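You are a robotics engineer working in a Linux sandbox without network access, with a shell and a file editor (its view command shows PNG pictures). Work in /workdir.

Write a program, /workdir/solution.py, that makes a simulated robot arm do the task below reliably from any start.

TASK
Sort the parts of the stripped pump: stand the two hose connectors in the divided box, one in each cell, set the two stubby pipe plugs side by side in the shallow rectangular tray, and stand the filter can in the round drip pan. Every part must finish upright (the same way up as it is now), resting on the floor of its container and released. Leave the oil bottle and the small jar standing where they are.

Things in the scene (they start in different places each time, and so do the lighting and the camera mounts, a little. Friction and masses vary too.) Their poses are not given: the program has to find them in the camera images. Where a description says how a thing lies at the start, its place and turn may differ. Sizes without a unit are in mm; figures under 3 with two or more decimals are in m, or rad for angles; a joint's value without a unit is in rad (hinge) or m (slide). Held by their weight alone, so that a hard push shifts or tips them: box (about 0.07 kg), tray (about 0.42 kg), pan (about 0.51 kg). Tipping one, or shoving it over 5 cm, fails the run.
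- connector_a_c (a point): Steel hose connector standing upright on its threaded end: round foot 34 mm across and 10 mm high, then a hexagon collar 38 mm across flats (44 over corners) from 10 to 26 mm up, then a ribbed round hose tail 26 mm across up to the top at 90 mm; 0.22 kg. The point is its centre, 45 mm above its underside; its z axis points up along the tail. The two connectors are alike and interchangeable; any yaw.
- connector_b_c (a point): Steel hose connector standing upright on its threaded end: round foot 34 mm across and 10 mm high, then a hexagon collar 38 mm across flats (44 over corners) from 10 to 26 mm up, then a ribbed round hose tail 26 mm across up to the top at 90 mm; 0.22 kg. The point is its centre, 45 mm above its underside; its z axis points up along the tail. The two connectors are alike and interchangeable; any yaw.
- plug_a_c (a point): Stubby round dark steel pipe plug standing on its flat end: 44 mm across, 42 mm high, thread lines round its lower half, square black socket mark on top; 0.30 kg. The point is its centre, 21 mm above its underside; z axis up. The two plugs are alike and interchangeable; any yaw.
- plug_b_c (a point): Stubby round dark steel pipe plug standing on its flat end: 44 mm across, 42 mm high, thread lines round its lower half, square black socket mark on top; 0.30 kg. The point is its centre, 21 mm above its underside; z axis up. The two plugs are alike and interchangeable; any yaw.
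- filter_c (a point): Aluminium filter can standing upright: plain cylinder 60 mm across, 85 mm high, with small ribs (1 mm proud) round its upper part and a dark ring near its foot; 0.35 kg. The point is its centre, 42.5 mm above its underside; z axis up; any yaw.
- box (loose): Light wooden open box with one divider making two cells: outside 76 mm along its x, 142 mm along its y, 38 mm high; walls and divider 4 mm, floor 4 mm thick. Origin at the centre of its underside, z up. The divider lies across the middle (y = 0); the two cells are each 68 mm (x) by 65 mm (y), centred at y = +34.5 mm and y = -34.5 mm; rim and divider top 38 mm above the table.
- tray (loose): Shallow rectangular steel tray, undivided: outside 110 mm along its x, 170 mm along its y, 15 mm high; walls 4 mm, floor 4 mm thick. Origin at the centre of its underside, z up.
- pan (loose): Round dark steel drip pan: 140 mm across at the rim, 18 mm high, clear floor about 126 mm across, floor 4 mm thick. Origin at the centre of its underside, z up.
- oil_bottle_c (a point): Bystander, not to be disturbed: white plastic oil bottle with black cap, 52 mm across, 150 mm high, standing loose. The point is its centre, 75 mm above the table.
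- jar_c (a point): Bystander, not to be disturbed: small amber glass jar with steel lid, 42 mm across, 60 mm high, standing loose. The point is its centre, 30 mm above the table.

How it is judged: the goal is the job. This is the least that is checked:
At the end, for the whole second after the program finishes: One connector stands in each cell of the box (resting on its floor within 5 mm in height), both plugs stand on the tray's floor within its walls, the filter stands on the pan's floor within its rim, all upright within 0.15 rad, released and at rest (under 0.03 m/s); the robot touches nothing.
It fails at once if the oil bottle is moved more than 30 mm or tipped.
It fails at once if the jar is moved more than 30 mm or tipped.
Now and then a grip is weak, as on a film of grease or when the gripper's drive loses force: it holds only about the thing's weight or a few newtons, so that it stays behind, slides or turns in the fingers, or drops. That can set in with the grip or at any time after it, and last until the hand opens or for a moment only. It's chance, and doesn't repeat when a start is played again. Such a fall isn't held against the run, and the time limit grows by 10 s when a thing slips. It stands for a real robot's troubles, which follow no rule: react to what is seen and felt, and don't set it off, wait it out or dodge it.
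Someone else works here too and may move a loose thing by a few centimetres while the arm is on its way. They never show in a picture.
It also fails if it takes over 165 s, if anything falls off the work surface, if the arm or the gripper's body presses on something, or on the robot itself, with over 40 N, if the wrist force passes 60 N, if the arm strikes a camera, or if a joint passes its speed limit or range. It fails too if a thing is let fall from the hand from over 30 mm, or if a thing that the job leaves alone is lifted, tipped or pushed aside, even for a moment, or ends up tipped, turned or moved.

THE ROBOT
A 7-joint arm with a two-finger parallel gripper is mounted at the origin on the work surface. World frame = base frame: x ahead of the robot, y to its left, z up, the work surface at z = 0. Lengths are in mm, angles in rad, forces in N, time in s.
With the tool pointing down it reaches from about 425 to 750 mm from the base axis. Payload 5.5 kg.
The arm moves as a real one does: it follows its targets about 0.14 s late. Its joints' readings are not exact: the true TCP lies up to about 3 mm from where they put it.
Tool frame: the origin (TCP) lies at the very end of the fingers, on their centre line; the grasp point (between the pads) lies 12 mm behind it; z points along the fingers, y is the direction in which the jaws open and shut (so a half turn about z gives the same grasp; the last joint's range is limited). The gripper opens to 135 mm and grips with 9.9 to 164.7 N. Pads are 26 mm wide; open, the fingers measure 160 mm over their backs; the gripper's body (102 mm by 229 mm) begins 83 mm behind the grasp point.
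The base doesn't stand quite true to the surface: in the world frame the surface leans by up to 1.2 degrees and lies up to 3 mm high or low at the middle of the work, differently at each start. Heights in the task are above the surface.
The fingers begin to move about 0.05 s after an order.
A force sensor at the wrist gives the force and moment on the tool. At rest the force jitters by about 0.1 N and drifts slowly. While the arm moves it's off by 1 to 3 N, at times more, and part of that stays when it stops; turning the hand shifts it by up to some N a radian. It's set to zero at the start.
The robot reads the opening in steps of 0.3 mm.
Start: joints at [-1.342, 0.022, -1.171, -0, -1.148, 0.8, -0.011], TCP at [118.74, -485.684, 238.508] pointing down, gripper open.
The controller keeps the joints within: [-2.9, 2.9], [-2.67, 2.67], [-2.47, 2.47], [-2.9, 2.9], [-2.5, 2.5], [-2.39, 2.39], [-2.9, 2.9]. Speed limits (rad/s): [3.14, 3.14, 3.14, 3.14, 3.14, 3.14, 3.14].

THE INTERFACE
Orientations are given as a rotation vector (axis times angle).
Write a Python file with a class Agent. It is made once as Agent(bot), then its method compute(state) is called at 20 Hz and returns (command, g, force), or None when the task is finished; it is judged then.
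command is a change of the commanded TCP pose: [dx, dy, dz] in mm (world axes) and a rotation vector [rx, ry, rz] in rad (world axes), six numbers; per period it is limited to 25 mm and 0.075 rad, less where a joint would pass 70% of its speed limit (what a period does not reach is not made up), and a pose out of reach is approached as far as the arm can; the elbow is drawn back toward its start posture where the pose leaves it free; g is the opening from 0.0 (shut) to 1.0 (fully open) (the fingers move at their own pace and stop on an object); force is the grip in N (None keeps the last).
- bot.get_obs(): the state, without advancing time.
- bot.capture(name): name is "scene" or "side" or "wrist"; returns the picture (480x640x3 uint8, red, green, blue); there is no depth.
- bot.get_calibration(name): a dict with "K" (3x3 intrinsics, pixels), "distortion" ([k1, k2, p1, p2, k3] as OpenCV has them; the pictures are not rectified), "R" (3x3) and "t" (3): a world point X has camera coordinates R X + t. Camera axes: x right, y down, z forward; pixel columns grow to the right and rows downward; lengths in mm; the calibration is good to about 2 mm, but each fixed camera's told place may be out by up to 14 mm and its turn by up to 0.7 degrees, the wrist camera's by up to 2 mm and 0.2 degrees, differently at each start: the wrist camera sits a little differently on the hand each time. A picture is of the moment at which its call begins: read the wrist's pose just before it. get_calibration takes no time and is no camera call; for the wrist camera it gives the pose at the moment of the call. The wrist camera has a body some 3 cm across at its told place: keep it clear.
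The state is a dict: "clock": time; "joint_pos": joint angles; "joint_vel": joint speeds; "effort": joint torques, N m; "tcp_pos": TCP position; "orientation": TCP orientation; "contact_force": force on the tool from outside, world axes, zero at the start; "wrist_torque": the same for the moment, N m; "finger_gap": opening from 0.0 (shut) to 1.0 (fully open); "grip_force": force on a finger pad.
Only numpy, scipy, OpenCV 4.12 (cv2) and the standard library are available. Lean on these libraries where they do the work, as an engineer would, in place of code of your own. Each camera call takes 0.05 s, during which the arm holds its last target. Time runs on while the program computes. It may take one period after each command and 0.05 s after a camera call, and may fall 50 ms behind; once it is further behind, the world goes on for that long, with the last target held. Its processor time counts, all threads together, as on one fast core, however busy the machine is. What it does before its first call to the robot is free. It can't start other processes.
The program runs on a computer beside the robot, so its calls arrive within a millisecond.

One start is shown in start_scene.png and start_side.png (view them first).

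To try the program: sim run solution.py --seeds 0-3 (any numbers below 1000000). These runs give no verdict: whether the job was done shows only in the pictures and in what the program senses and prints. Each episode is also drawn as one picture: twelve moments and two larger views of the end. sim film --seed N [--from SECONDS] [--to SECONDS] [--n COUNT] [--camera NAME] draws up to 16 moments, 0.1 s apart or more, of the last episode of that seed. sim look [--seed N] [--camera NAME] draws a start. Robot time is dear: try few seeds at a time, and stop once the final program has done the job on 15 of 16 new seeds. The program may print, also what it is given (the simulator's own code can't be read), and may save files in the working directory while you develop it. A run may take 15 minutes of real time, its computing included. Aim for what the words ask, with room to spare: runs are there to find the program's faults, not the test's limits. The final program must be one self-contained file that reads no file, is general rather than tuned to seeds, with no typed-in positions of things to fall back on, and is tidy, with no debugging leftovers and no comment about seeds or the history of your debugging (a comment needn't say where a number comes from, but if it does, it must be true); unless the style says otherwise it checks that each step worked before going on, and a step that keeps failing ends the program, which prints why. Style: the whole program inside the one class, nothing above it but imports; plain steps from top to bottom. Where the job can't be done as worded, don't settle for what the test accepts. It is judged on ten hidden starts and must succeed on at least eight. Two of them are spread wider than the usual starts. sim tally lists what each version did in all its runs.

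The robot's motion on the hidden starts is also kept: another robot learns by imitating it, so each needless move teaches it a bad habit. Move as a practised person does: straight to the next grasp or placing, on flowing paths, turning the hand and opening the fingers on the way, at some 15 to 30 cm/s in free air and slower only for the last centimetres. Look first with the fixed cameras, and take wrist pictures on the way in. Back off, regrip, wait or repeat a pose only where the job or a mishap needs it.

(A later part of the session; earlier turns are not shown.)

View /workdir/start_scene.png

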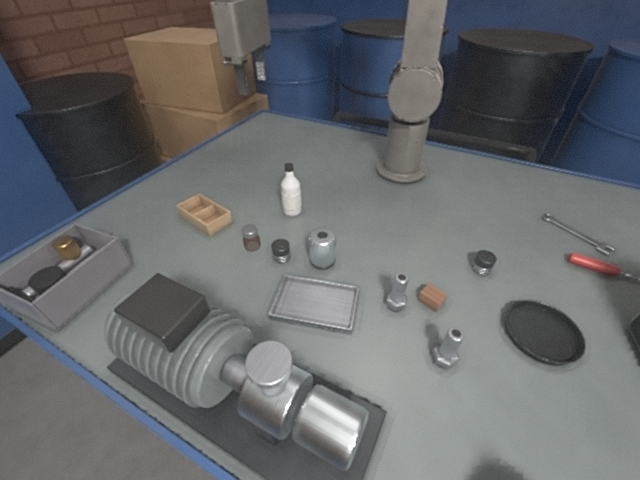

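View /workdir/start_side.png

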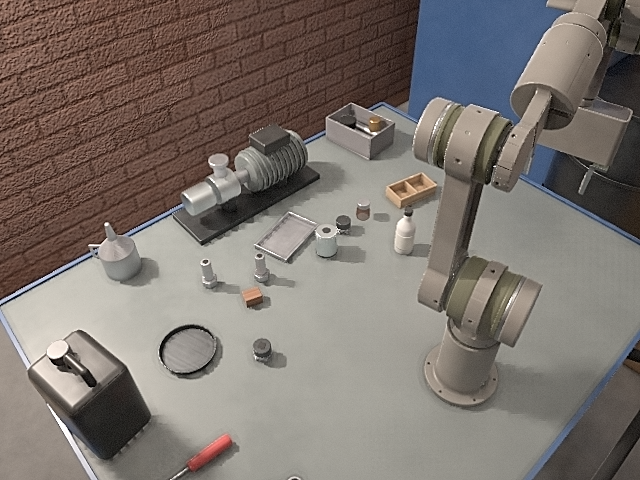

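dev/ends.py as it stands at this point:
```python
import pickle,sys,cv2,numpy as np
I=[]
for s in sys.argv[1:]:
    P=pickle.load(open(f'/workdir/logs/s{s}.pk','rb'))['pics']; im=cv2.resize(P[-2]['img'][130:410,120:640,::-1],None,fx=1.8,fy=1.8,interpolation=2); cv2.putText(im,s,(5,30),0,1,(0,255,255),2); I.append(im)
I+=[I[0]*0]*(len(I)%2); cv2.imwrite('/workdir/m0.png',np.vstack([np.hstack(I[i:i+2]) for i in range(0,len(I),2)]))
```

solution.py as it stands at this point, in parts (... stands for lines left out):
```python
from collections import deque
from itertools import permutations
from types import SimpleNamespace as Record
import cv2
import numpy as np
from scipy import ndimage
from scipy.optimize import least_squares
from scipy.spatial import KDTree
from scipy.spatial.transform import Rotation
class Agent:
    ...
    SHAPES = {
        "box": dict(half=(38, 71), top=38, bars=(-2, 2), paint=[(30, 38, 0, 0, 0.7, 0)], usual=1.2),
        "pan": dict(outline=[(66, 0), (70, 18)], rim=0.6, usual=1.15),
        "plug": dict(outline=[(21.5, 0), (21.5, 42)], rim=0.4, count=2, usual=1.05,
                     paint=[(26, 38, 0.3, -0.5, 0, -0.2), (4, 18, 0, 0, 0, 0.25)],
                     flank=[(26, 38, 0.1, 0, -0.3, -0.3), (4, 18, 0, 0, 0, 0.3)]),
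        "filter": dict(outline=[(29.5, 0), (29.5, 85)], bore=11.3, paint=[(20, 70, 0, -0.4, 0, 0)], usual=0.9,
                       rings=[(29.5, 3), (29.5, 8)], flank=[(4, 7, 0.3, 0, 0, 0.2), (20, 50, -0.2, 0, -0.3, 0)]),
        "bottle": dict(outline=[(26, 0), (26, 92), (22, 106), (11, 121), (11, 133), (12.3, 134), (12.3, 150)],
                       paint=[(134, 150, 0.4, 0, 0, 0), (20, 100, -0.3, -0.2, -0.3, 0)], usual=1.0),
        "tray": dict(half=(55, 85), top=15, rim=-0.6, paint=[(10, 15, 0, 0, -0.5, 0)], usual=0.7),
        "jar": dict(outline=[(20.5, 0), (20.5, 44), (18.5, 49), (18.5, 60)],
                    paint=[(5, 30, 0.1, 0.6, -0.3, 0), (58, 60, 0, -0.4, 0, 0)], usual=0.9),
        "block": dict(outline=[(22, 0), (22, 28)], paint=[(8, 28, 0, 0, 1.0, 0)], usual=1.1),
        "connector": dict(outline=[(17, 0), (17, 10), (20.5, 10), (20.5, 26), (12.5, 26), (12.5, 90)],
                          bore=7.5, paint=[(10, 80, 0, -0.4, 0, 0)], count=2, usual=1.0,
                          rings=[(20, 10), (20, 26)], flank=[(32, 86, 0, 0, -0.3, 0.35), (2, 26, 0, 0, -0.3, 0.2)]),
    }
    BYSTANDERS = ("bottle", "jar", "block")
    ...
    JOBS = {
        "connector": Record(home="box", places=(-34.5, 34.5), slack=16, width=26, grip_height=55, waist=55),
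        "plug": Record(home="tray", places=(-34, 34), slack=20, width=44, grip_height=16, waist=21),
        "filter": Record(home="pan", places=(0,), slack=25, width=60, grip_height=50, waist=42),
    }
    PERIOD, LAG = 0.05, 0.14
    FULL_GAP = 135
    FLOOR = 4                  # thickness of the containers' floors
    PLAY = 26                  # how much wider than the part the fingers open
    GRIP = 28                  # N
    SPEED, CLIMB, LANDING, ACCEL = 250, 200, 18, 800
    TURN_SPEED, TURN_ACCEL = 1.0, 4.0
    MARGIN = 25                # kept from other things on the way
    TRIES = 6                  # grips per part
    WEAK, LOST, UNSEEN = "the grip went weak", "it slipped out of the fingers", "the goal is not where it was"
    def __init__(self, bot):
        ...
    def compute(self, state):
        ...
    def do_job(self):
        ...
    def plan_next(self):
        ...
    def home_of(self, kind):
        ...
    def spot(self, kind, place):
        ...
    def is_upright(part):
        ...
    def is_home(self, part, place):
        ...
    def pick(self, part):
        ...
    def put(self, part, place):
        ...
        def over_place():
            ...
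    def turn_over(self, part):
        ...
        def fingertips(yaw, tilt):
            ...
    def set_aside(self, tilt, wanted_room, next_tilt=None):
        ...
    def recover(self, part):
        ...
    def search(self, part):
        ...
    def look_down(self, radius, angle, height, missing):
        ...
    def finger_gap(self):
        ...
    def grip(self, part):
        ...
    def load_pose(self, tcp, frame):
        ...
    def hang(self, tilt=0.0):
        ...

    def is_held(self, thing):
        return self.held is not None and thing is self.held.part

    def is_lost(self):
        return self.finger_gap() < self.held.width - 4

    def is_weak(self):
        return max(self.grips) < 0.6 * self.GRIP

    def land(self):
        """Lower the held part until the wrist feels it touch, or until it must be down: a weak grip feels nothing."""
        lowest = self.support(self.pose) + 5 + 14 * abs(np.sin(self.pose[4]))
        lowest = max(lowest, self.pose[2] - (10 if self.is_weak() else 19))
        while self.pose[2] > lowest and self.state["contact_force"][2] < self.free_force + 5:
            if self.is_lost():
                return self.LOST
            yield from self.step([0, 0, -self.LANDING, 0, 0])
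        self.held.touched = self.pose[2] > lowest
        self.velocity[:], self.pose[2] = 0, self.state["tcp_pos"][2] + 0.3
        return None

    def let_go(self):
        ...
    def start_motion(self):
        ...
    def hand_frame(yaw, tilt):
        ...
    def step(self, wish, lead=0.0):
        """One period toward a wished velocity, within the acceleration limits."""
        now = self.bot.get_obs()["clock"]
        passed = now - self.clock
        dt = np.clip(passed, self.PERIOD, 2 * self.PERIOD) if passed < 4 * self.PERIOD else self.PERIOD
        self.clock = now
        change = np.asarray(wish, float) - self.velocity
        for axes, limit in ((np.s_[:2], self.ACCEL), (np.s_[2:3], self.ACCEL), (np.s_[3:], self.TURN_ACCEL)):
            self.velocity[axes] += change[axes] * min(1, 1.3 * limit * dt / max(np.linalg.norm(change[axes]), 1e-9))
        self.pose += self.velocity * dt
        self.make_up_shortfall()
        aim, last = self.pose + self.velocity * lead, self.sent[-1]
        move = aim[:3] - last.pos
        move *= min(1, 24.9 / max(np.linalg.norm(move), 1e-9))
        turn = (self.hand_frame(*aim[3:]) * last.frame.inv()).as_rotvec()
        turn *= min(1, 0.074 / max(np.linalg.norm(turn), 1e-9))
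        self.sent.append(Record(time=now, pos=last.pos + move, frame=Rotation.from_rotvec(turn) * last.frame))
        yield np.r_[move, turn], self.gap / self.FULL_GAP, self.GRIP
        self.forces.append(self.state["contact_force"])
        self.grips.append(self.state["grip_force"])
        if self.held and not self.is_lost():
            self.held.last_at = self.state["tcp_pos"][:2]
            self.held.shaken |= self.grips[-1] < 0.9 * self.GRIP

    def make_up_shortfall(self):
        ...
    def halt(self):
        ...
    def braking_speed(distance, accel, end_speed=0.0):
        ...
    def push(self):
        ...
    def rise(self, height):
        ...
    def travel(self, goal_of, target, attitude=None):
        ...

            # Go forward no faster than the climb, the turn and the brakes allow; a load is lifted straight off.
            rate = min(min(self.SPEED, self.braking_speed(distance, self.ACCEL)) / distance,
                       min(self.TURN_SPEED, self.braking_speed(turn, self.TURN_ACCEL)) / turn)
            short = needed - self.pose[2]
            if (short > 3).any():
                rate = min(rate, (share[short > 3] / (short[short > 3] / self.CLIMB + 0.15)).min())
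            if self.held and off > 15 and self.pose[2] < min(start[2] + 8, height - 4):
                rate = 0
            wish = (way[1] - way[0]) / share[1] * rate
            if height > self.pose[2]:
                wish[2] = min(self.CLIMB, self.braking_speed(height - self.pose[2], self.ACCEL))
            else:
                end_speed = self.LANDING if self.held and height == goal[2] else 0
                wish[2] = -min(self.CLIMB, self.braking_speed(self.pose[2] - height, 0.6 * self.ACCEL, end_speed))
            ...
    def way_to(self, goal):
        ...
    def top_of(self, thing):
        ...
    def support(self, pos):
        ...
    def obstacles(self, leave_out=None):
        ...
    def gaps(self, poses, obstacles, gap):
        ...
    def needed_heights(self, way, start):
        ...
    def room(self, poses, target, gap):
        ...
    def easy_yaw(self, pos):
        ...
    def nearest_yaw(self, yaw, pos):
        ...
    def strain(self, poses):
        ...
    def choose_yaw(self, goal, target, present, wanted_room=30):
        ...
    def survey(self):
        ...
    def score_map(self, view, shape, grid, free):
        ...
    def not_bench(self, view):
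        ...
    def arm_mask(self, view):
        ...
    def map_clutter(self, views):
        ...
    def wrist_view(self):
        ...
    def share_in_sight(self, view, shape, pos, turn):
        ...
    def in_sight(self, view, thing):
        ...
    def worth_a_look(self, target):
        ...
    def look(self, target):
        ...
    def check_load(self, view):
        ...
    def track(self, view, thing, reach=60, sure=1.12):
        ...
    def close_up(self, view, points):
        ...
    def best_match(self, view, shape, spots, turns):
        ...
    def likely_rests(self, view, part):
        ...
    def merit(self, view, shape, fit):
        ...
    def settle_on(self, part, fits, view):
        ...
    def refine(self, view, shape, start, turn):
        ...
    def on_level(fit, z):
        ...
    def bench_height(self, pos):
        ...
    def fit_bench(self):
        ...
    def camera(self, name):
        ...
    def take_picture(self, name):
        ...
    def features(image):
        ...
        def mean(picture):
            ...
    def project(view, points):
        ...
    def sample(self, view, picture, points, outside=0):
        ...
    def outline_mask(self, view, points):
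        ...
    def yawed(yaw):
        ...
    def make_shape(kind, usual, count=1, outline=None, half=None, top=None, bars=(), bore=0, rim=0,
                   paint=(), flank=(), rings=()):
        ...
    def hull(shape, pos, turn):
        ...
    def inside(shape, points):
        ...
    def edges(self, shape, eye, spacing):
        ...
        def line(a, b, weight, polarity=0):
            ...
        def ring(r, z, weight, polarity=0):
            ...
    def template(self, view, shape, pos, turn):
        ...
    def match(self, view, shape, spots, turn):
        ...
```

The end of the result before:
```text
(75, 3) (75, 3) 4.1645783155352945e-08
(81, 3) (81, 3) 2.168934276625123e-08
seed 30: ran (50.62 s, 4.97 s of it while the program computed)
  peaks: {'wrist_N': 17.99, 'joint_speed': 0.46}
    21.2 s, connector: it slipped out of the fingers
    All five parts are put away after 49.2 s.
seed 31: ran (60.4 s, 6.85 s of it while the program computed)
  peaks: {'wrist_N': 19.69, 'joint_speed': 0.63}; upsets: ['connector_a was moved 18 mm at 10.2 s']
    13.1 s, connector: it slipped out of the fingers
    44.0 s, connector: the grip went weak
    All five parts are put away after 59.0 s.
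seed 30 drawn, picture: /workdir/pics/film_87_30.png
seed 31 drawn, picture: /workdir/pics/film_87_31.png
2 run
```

```bash
cd /workdir && python3 dev/ends.py 30 31; python3 dev/show.py N 31 12 60 | cut -c1-140; python3 dev/show.py s 31 43.5 46
```

View /workdir/m0.png

```text
12.79 DROP
13.09 ARRIVED it slipped out of the fingers room 0.0 q7 1.54 plane [2.28, 0.65, 1.02]
13.54 TRAVEL None [626.  85. 240.] [[3.28, 0.0]]
15.39 ARRIVED None room 0.0 q7 0.02 plane [2.28, 0.65, 1.02]
15.39 FIND 16 connector 1.03 [561.  85.  27.] [-1.   0.2 -0.1]
15.39 FIND 16 connector 0.94 [516.  95.   6.] [0. 0. 1.]
15.39 TRAVEL None [525. -34. 190.] [[3.08, 0.0]]
18.34 ARRIVED None room 0.0 q7 -0.01 plane [2.4, 0.74, 1.01]
18.34 TRAVEL None [612.  99. 240.] [[3.3, 0.0]]
19.95 ARRIVED None room 0.0 q7 -0.01 plane [2.82, 0.62, 1.08]
19.95 FIND 18 connector 1.28 [542.  83.  26.] [-1.   0.2 -0.1]
19.95 FIND 18 connector 1.01 [511.  95.   6.] [0. 0. 1.]
19.95 TRAVEL None [506. -35. 190.] [[3.07, 0.0]]
23.02 ARRIVED None room 0.0 q7 -0.01 plane [2.82, 0.67, 1.06]
23.02 TRAVEL connector [490.  96.  15.] [[2.9, 0.04]]
24.91 ARRIVED None room 0.0 q7 0.44 plane [3.02, 0.68, 1.08]
25.71 TRAVEL None [ 589. -110.   22.] [[3.96, -0.04]]
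28.24 ARRIVED None room 0.0 q7 -0.98 plane [3.0, 0.68, 1.08]
28.64 TOUCH None lowered 3.5
29.24 TRAVEL connector [ 592. -107.   19.] [[3.96, 0.79]]
30.89 ARRIVED None room 0.0 q7 -1.93 plane [3.0, 0.68, 1.08]
31.69 TRAVEL None [ 594. -104.   58.] [[0.97, -0.79]]
35.5 ARRIVED None room 0.0 q7 1.22 plane [2.99, 0.68, 1.07]
35.8 TOUCH None lowered 4.0
36.45 TRAVEL connector [ 592. -106.   57.] []
38.1 ARRIVED None room 0.0 q7 1.98 plane [1.97, 0.54, 0.87]
38.4 TRAVEL box [654. 131.  66.] []
40.45 ARRIVED None room 0.0 q7 1.95 plane [2.9, 0.63, 1.06]
40.8 TOUCH None lowered 5.3
41.45 TRAVEL connector [442. -14.  57.] []
43.5 ARRIVED None room 0.0 q7 1.72 plane [2.97, 0.58, 1.1]
43.8 TRAVEL box [657.  60.  69.] []
44.05 ARRIVED the grip went weak room 0.0 q7 1.72 plane [3.04, 0.59, 1.1]
44.05 TRAVEL None [453. -14.  62.] [[1.43, -0.0]]
44.2 ARRIVED it slipped out of the fingers room 0.0 q7 1.68 plane [3.04, 0.59, 1.1]
44.55 TRAVEL connector [458. -17.  57.] []
45.35 ARRIVED None room 0.0 q7 1.66 plane [3.04, 0.61, 1.09]
45.65 TRAVEL box [657.  60.  69.] []
47.7 ARRIVED None room 0.0 q7 1.0 plane [3.09, 0.65, 1.09]
47.95 TOUCH None lowered 2.8
48.55 TRAVEL plug [568.  -7.  19.] []
50.2 ARRIVED None room 0.0 q7 0.17 plane [2.81, 1.71, 0.87]
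50.5 TRAVEL tray [466. 478.  30.] []
53.45 ARRIVED None room 0.0 q7 -0.63 plane [2.83, 1.69, 0.88]
53.7 TOUCH None lowered 2.6
54.3 TRAVEL plug [420. 287.  20.] []
56.1 ARRIVED None room 0.0 q7 -0.83 plane [2.28, 1.29, 1.11]
56.4 TRAVEL tray [471. 416.  31.] []
57.95 ARRIVED None room 0.0 q7 -0.7 plane [2.26, 1.3, 1.11]
58.3 TOUCH None lowered 5.1
43.5 [445.  -16.4  60.1] [443.6 -17.4  58.3] [1.38, -0.0] [ 0.3 -0.9 -0.3] 51.9 0.0 1
43.55 [445.  -16.4  58.5] [443.6 -17.4  58.7] [1.38, -0.0] [ 0.2 -0.8 -0.6] 51.9 0.0 1
43.6 [445.  -16.4  57.6] [443.6 -17.4  59.1] [1.38, -0.0] [ 0.4 -1.  -0.4] 47.8 0.0 1
43.65 [445.  -16.4  57.2] [443.6 -17.4  59.5] [1.38, -0.0] [ 0.7 -0.8  0.1] 39.5 0.0 1
43.7 [445.  -16.4  57.2] [443.6 -17.4  59.9] [1.38, -0.0] [-1.3 -0.2  0.7] 30.3 0.2 0
43.75 [445.1 -16.4  57.2] [443.6 -17.4  59.9] [1.38, -0.0] [-0.6 -1.  -1.4] 25.5 28.0 1
43.8 [445.1 -16.4  57.2] [443.6 -17.4  62.5] [1.38, -0.0] [ 0.6 -0.9 -1.7] 25.5 28.0 9
43.85 [445.2 -16.4  57.2] [443.6 -17.4  67.7] [1.38, -0.0] [ 0.6 -0.9 -1.4] 25.5 28.0 6
43.9 [445.2 -16.4  57.2] [443.6 -17.4  75.5] [1.38, -0.0] [ 0.8 -0.9 -1.8] 25.5 20.7 6
43.95 [445.3 -16.4  57.4] [453.3 -13.9  95.5] [1.43, -0.0] [-1.1 -0.8 -4.3] 25.5 16.1 55
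44.05 [446.1 -16.5  65.6] [455.8 -13.  102.9] [1.44, -0.0] [-1.1 -1.8 -3.7] 25.5 15.5 21
44.1 [447.4 -16.5  73.7] [455.8 -13.  107.7] [1.44, -0.0] [-3.8 -2.8 -2.3] 25.5 15.5 3
44.15 [452.  -16.2  84.3] [454.7 -13.4 109.9] [1.43, -0.0] [-0.2 -2.9  0.8] 25.2 15.5 3
44.2 [456.5 -15.8  93.4] [454.7 -13.4 114.7] [1.43, -0.0] [ 0.8 -0.8  1.6] 16.6 0.0 2
44.25 [458.7 -15.5 100. ] [454.7 -13.4 122.1] [1.43, -0.0] [ 1.5 -1.8  1. ] 5.9 0.0 1
44.3 [458.4 -15.2 105.1] [454.7 -13.4 129.4] [1.43, -0.0] [ 0.5 -1.1 -0.8] 10.1 0.0 1
44.35 [457.4 -14.8 110.1] [454.7 -13.4 135.3] [1.43, -0.0] [ 0.3 -1.4 -1.3] 18.4 0.0 1
44.4 [456.7 -14.4 115.9] [454.7 -13.4 139.9] [1.43, -0.0] [ 0.9 -0.4 -0.2] 27.6 0.0 1
44.45 [456.4 -14.  122.1] [454.7 -13.4 142. ] [1.43, -0.0] [-0.  -0.3 -0.5] 37.4 0.0 0
44.5 [456.3 -13.6 127.9] [454.7 -13.4 142. ] [1.43, -0.0] [ 0.5 -0.1  0.1] 46.3 0.0 1
44.55 [456.3 -13.3 132.7] [457.3 -16.7 131.6] [1.43, -0.0] [ 0.5 -0.2  1.5] 50.1 0.0 37
44.65 [456.3 -12.9 137.3] [457.8 -17.5 111.6] [1.43, -0.0] [-0.2 -0.1  1.4] 51.6 0.0 42
44.75 [455.6 -13.  136.1] [457.8 -17.5 102.3] [1.43, -0.0] [-0.2 -1.4  3.6] 51.9 0.0 22
44.8 [455.8 -13.4 130.5] [457.8 -17.6  94. ] [1.43, -0.0] [-0.4 -0.8  3.8] 51.9 0.0 2
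44.85 [457.3 -13.8 121.1] [457.8 -17.6  86.7] [1.43, -0.0] [ 0.3 -1.  -0.3] 51.9 0.0 2
44.9 [457.8 -14.  111.4] [457.8 -17.6  80.4] [1.43, -0.0] [ 0.5 -0.9 -0.6] 51.9 0.0 2
44.95 [457.6 -14.  102.4] [457.8 -17.6  75. ] [1.43, -0.0] [ 0.2 -0.7 -0.2] 51.9 0.0 2
45.0 [457.6 -14.2  94.2] [457.8 -17.6  70.4] [1.43, -0.0] [ 0.2 -0.5 -0.5] 51.9 0.0 5
45.05 [458.1 -14.4  86.7] [457.8 -17.6  66.7] [1.43, -0.0] [-0.4  0.2  0.1] 51.9 0.0 4
45.1 [458.5 -14.8  80.1] [457.8 -17.6  63.8] [1.43, -0.0] [ 0.  -0.6 -0.3] 51.9 0.0 4
45.15 [458.7 -14.7  74.3] [457.8 -17.6  61.6] [1.43, -0.0] [ 0.  -1.  -0.9] 51.9 0.0 4
45.2 [458.8 -14.7  69.6] [457.8 -17.6  60. ] [1.43, -0.0] [ 0.1 -0.1 -0.1] 51.9 0.0 4
45.25 [458.8 -14.8  65.7] [457.8 -17.6  58.9] [1.43, -0.0] [ 0.2 -0.3 -0.2] 51.9 0.0 3
45.3 [458.9 -15.1  62.7] [457.8 -17.6  58.2] [1.43, -0.0] [ 0.4 -1.  -0.4] 51.9 0.0 4
45.35 [458.9 -15.3  60.4] [457.8 -17.6  58.6] [1.43, -0.0] [ 0.1 -1.6 -0.5] 51.9 0.0 2
45.4 [459.  -15.4  58.8] [457.8 -17.6  59. ] [1.43, -0.0] [-0.2 -0.4 -0.3] 51.9 0.0 1
45.45 [459.  -15.5  57.8] [457.8 -17.6  59.4] [1.43, -0.0] [ 0.8 -0.9 -0.3] 47.8 0.0 1
45.5 [459.1 -15.6  57.4] [457.8 -17.6  59.8] [1.43, -0.0] [ 0.4 -0.7 -0.1] 39.5 0.0 1
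45.55 [459.1 -15.6  57.4] [457.8 -17.6  60.2] [1.43, -0.0] [-0.5 -0.3  1.9] 30.3 0.8 1
45.6 [459.1 -15.7  57.4] [457.8 -17.6  60.2] [1.43, -0.0] [-0.5 -0.5 -1. ] 25.5 28.0 1
45.65 [459.2 -15.7  57.4] [457.8 -17.6  62.8] [1.43, -0.0] [ 0.5 -0.5 -0.7] 25.5 28.0 10
45.7 [459.2 -15.7  57.4] [457.8 -17.6  68. ] [1.43, -0.0] [ 0.5 -0.4 -0.6] 25.5 28.0 7
45.75 [459.2 -15.7  57.4] [457.8 -17.6  75.8] [1.43, -0.0] [ 0.4 -0.5 -1. ] 25.5 28.0 7
45.8 [459.2 -15.7  57.5] [460.3 -16.6  85.8] [1.45, -0.0] [-1.7 -0.2 -4.2] 25.5 28.0 7
45.85 [460.6 -15.8  60. ] [465.1 -14.8  95.8] [1.47, -0.0] [ 1.6 -0.4 -4.3] 25.5 28.0 7
45.9 [461.  -15.8  65.9] [472.4 -11.9 105.8] [1.51, -0.0] [ 0.1  0.4 -3.8] 25.5 28.0 7
45.95 [462.3 -15.9  74.9] [480.2  -8.9 114.6] [1.54, -0.0] [-1.8 -0.1 -3.5] 25.5 28.0 7
46.0 [466.7 -15.4  85.8] [487.4  -6.1 122. ] [1.57, -0.0] [-0.9 -1.  -1.8] 25.5 28.0 9
```

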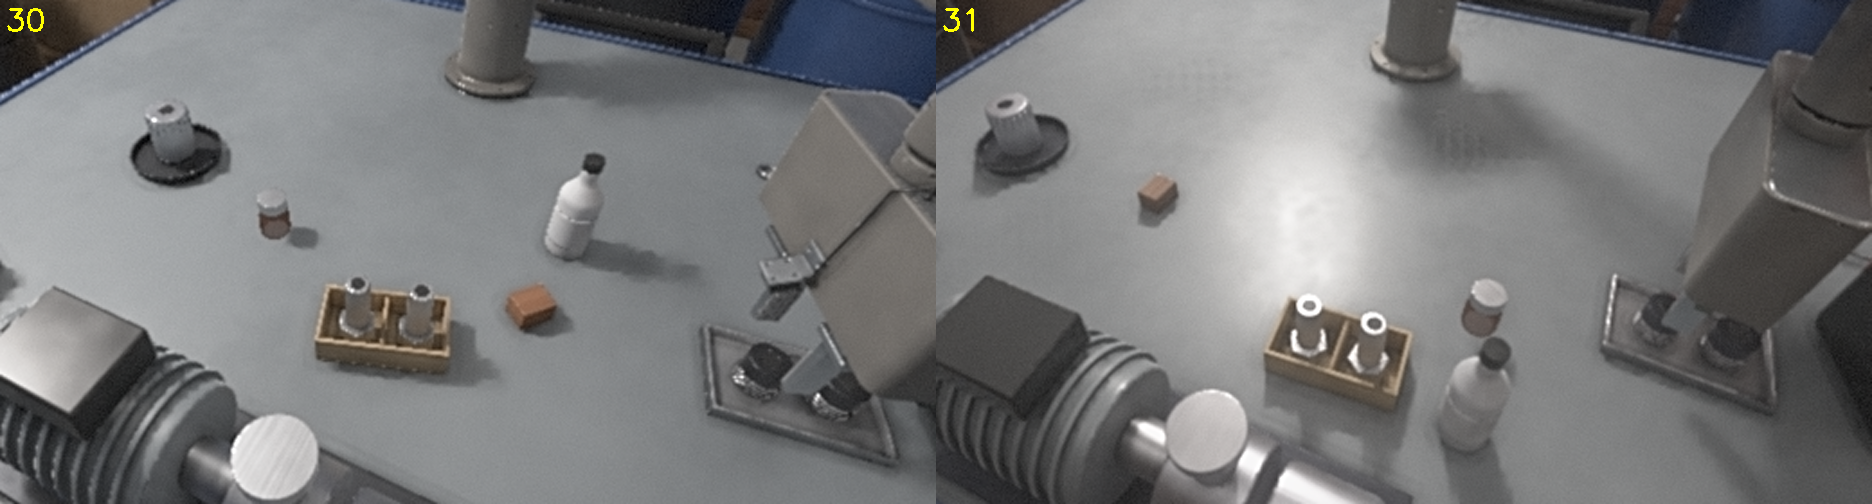

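```bash
cd /workdir && python3 - <<'E'
exec(open('dev/ed.py').read())
rep('''            if self.held and off > 15 and self.pose[2] < min(start[2] + 8, height - 4):
''','''            if self.held and off > 15 and self.pose[2] < min(start[2] + (50 if self.is_sagging() else 8), height - 4):
''')
rep("self.held.shaken |= self.grips[-1] < 0.9 * self.GRIP","self.held.shaken |= self.is_sagging()")
rep('''    def is_weak(self):''','''    def is_sagging(self):
        return self.grips[-1] < 0.9 * self.GRIP

    def is_weak(self):''')
rep("until it must be down: a weak grip feels nothing.","until it must be down (a weak grip gives way).")
save()
E
awk 'length>120{print NR": "$0}' solution.py; sim run solution.py --seeds 1000-1003
```

```text
seed 1000: ran (39.17 s, 2.12 s of it while the program computed)
  peaks (forces smoothed over 0.04 s; joint_speed as a share of its limit): {'wrist_N': 22.12, 'joint_speed': 0.37}; upsets: ['connector_a was moved 30 mm at 4.3 s']
  printed:
    6.3 s, plug: it slipped out of the fingers
    All five parts are put away after 37.9 s.
seed 1001: ran (33.93 s, 2.13 s of it while the program computed)
  peaks (forces smoothed over 0.04 s; joint_speed as a share of its limit): {'wrist_N': 15.44, 'joint_speed': 0.4}; upsets: ['connector_a was moved 31 mm at 4.1 s']
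  printed:
    All five parts are put away after 32.6 s.
seed 1002: ran (34.98 s, 2.13 s of it while the program computed)
  peaks (forces smoothed over 0.04 s; joint_speed as a share of its limit): {'wrist_N': 22.03, 'joint_speed': 0.36}
  printed:
    All five parts are put away after 33.7 s.
seed 1003: ran (30.77 s, 2.27 s of it while the program computed)
  peaks (forces smoothed over 0.04 s; joint_speed as a share of its limit): {'wrist_N': 20.32, 'joint_speed': 0.43}; upsets: ['connector_a was moved 34 mm at 9.0 s']
  printed:
    All five parts are put away after 29.5 s.
seed 1000 drawn, picture: /workdir/pics/film_91_1000.png
seed 1001 drawn, picture: /workdir/pics/film_91_1001.png
seed 1002 drawn, picture: /workdir/pics/film_91_1002.png
seed 1003 drawn, picture: /workdir/pics/film_91_1003.png
4 run
```

View /workdir/pics/film_91_1000.png

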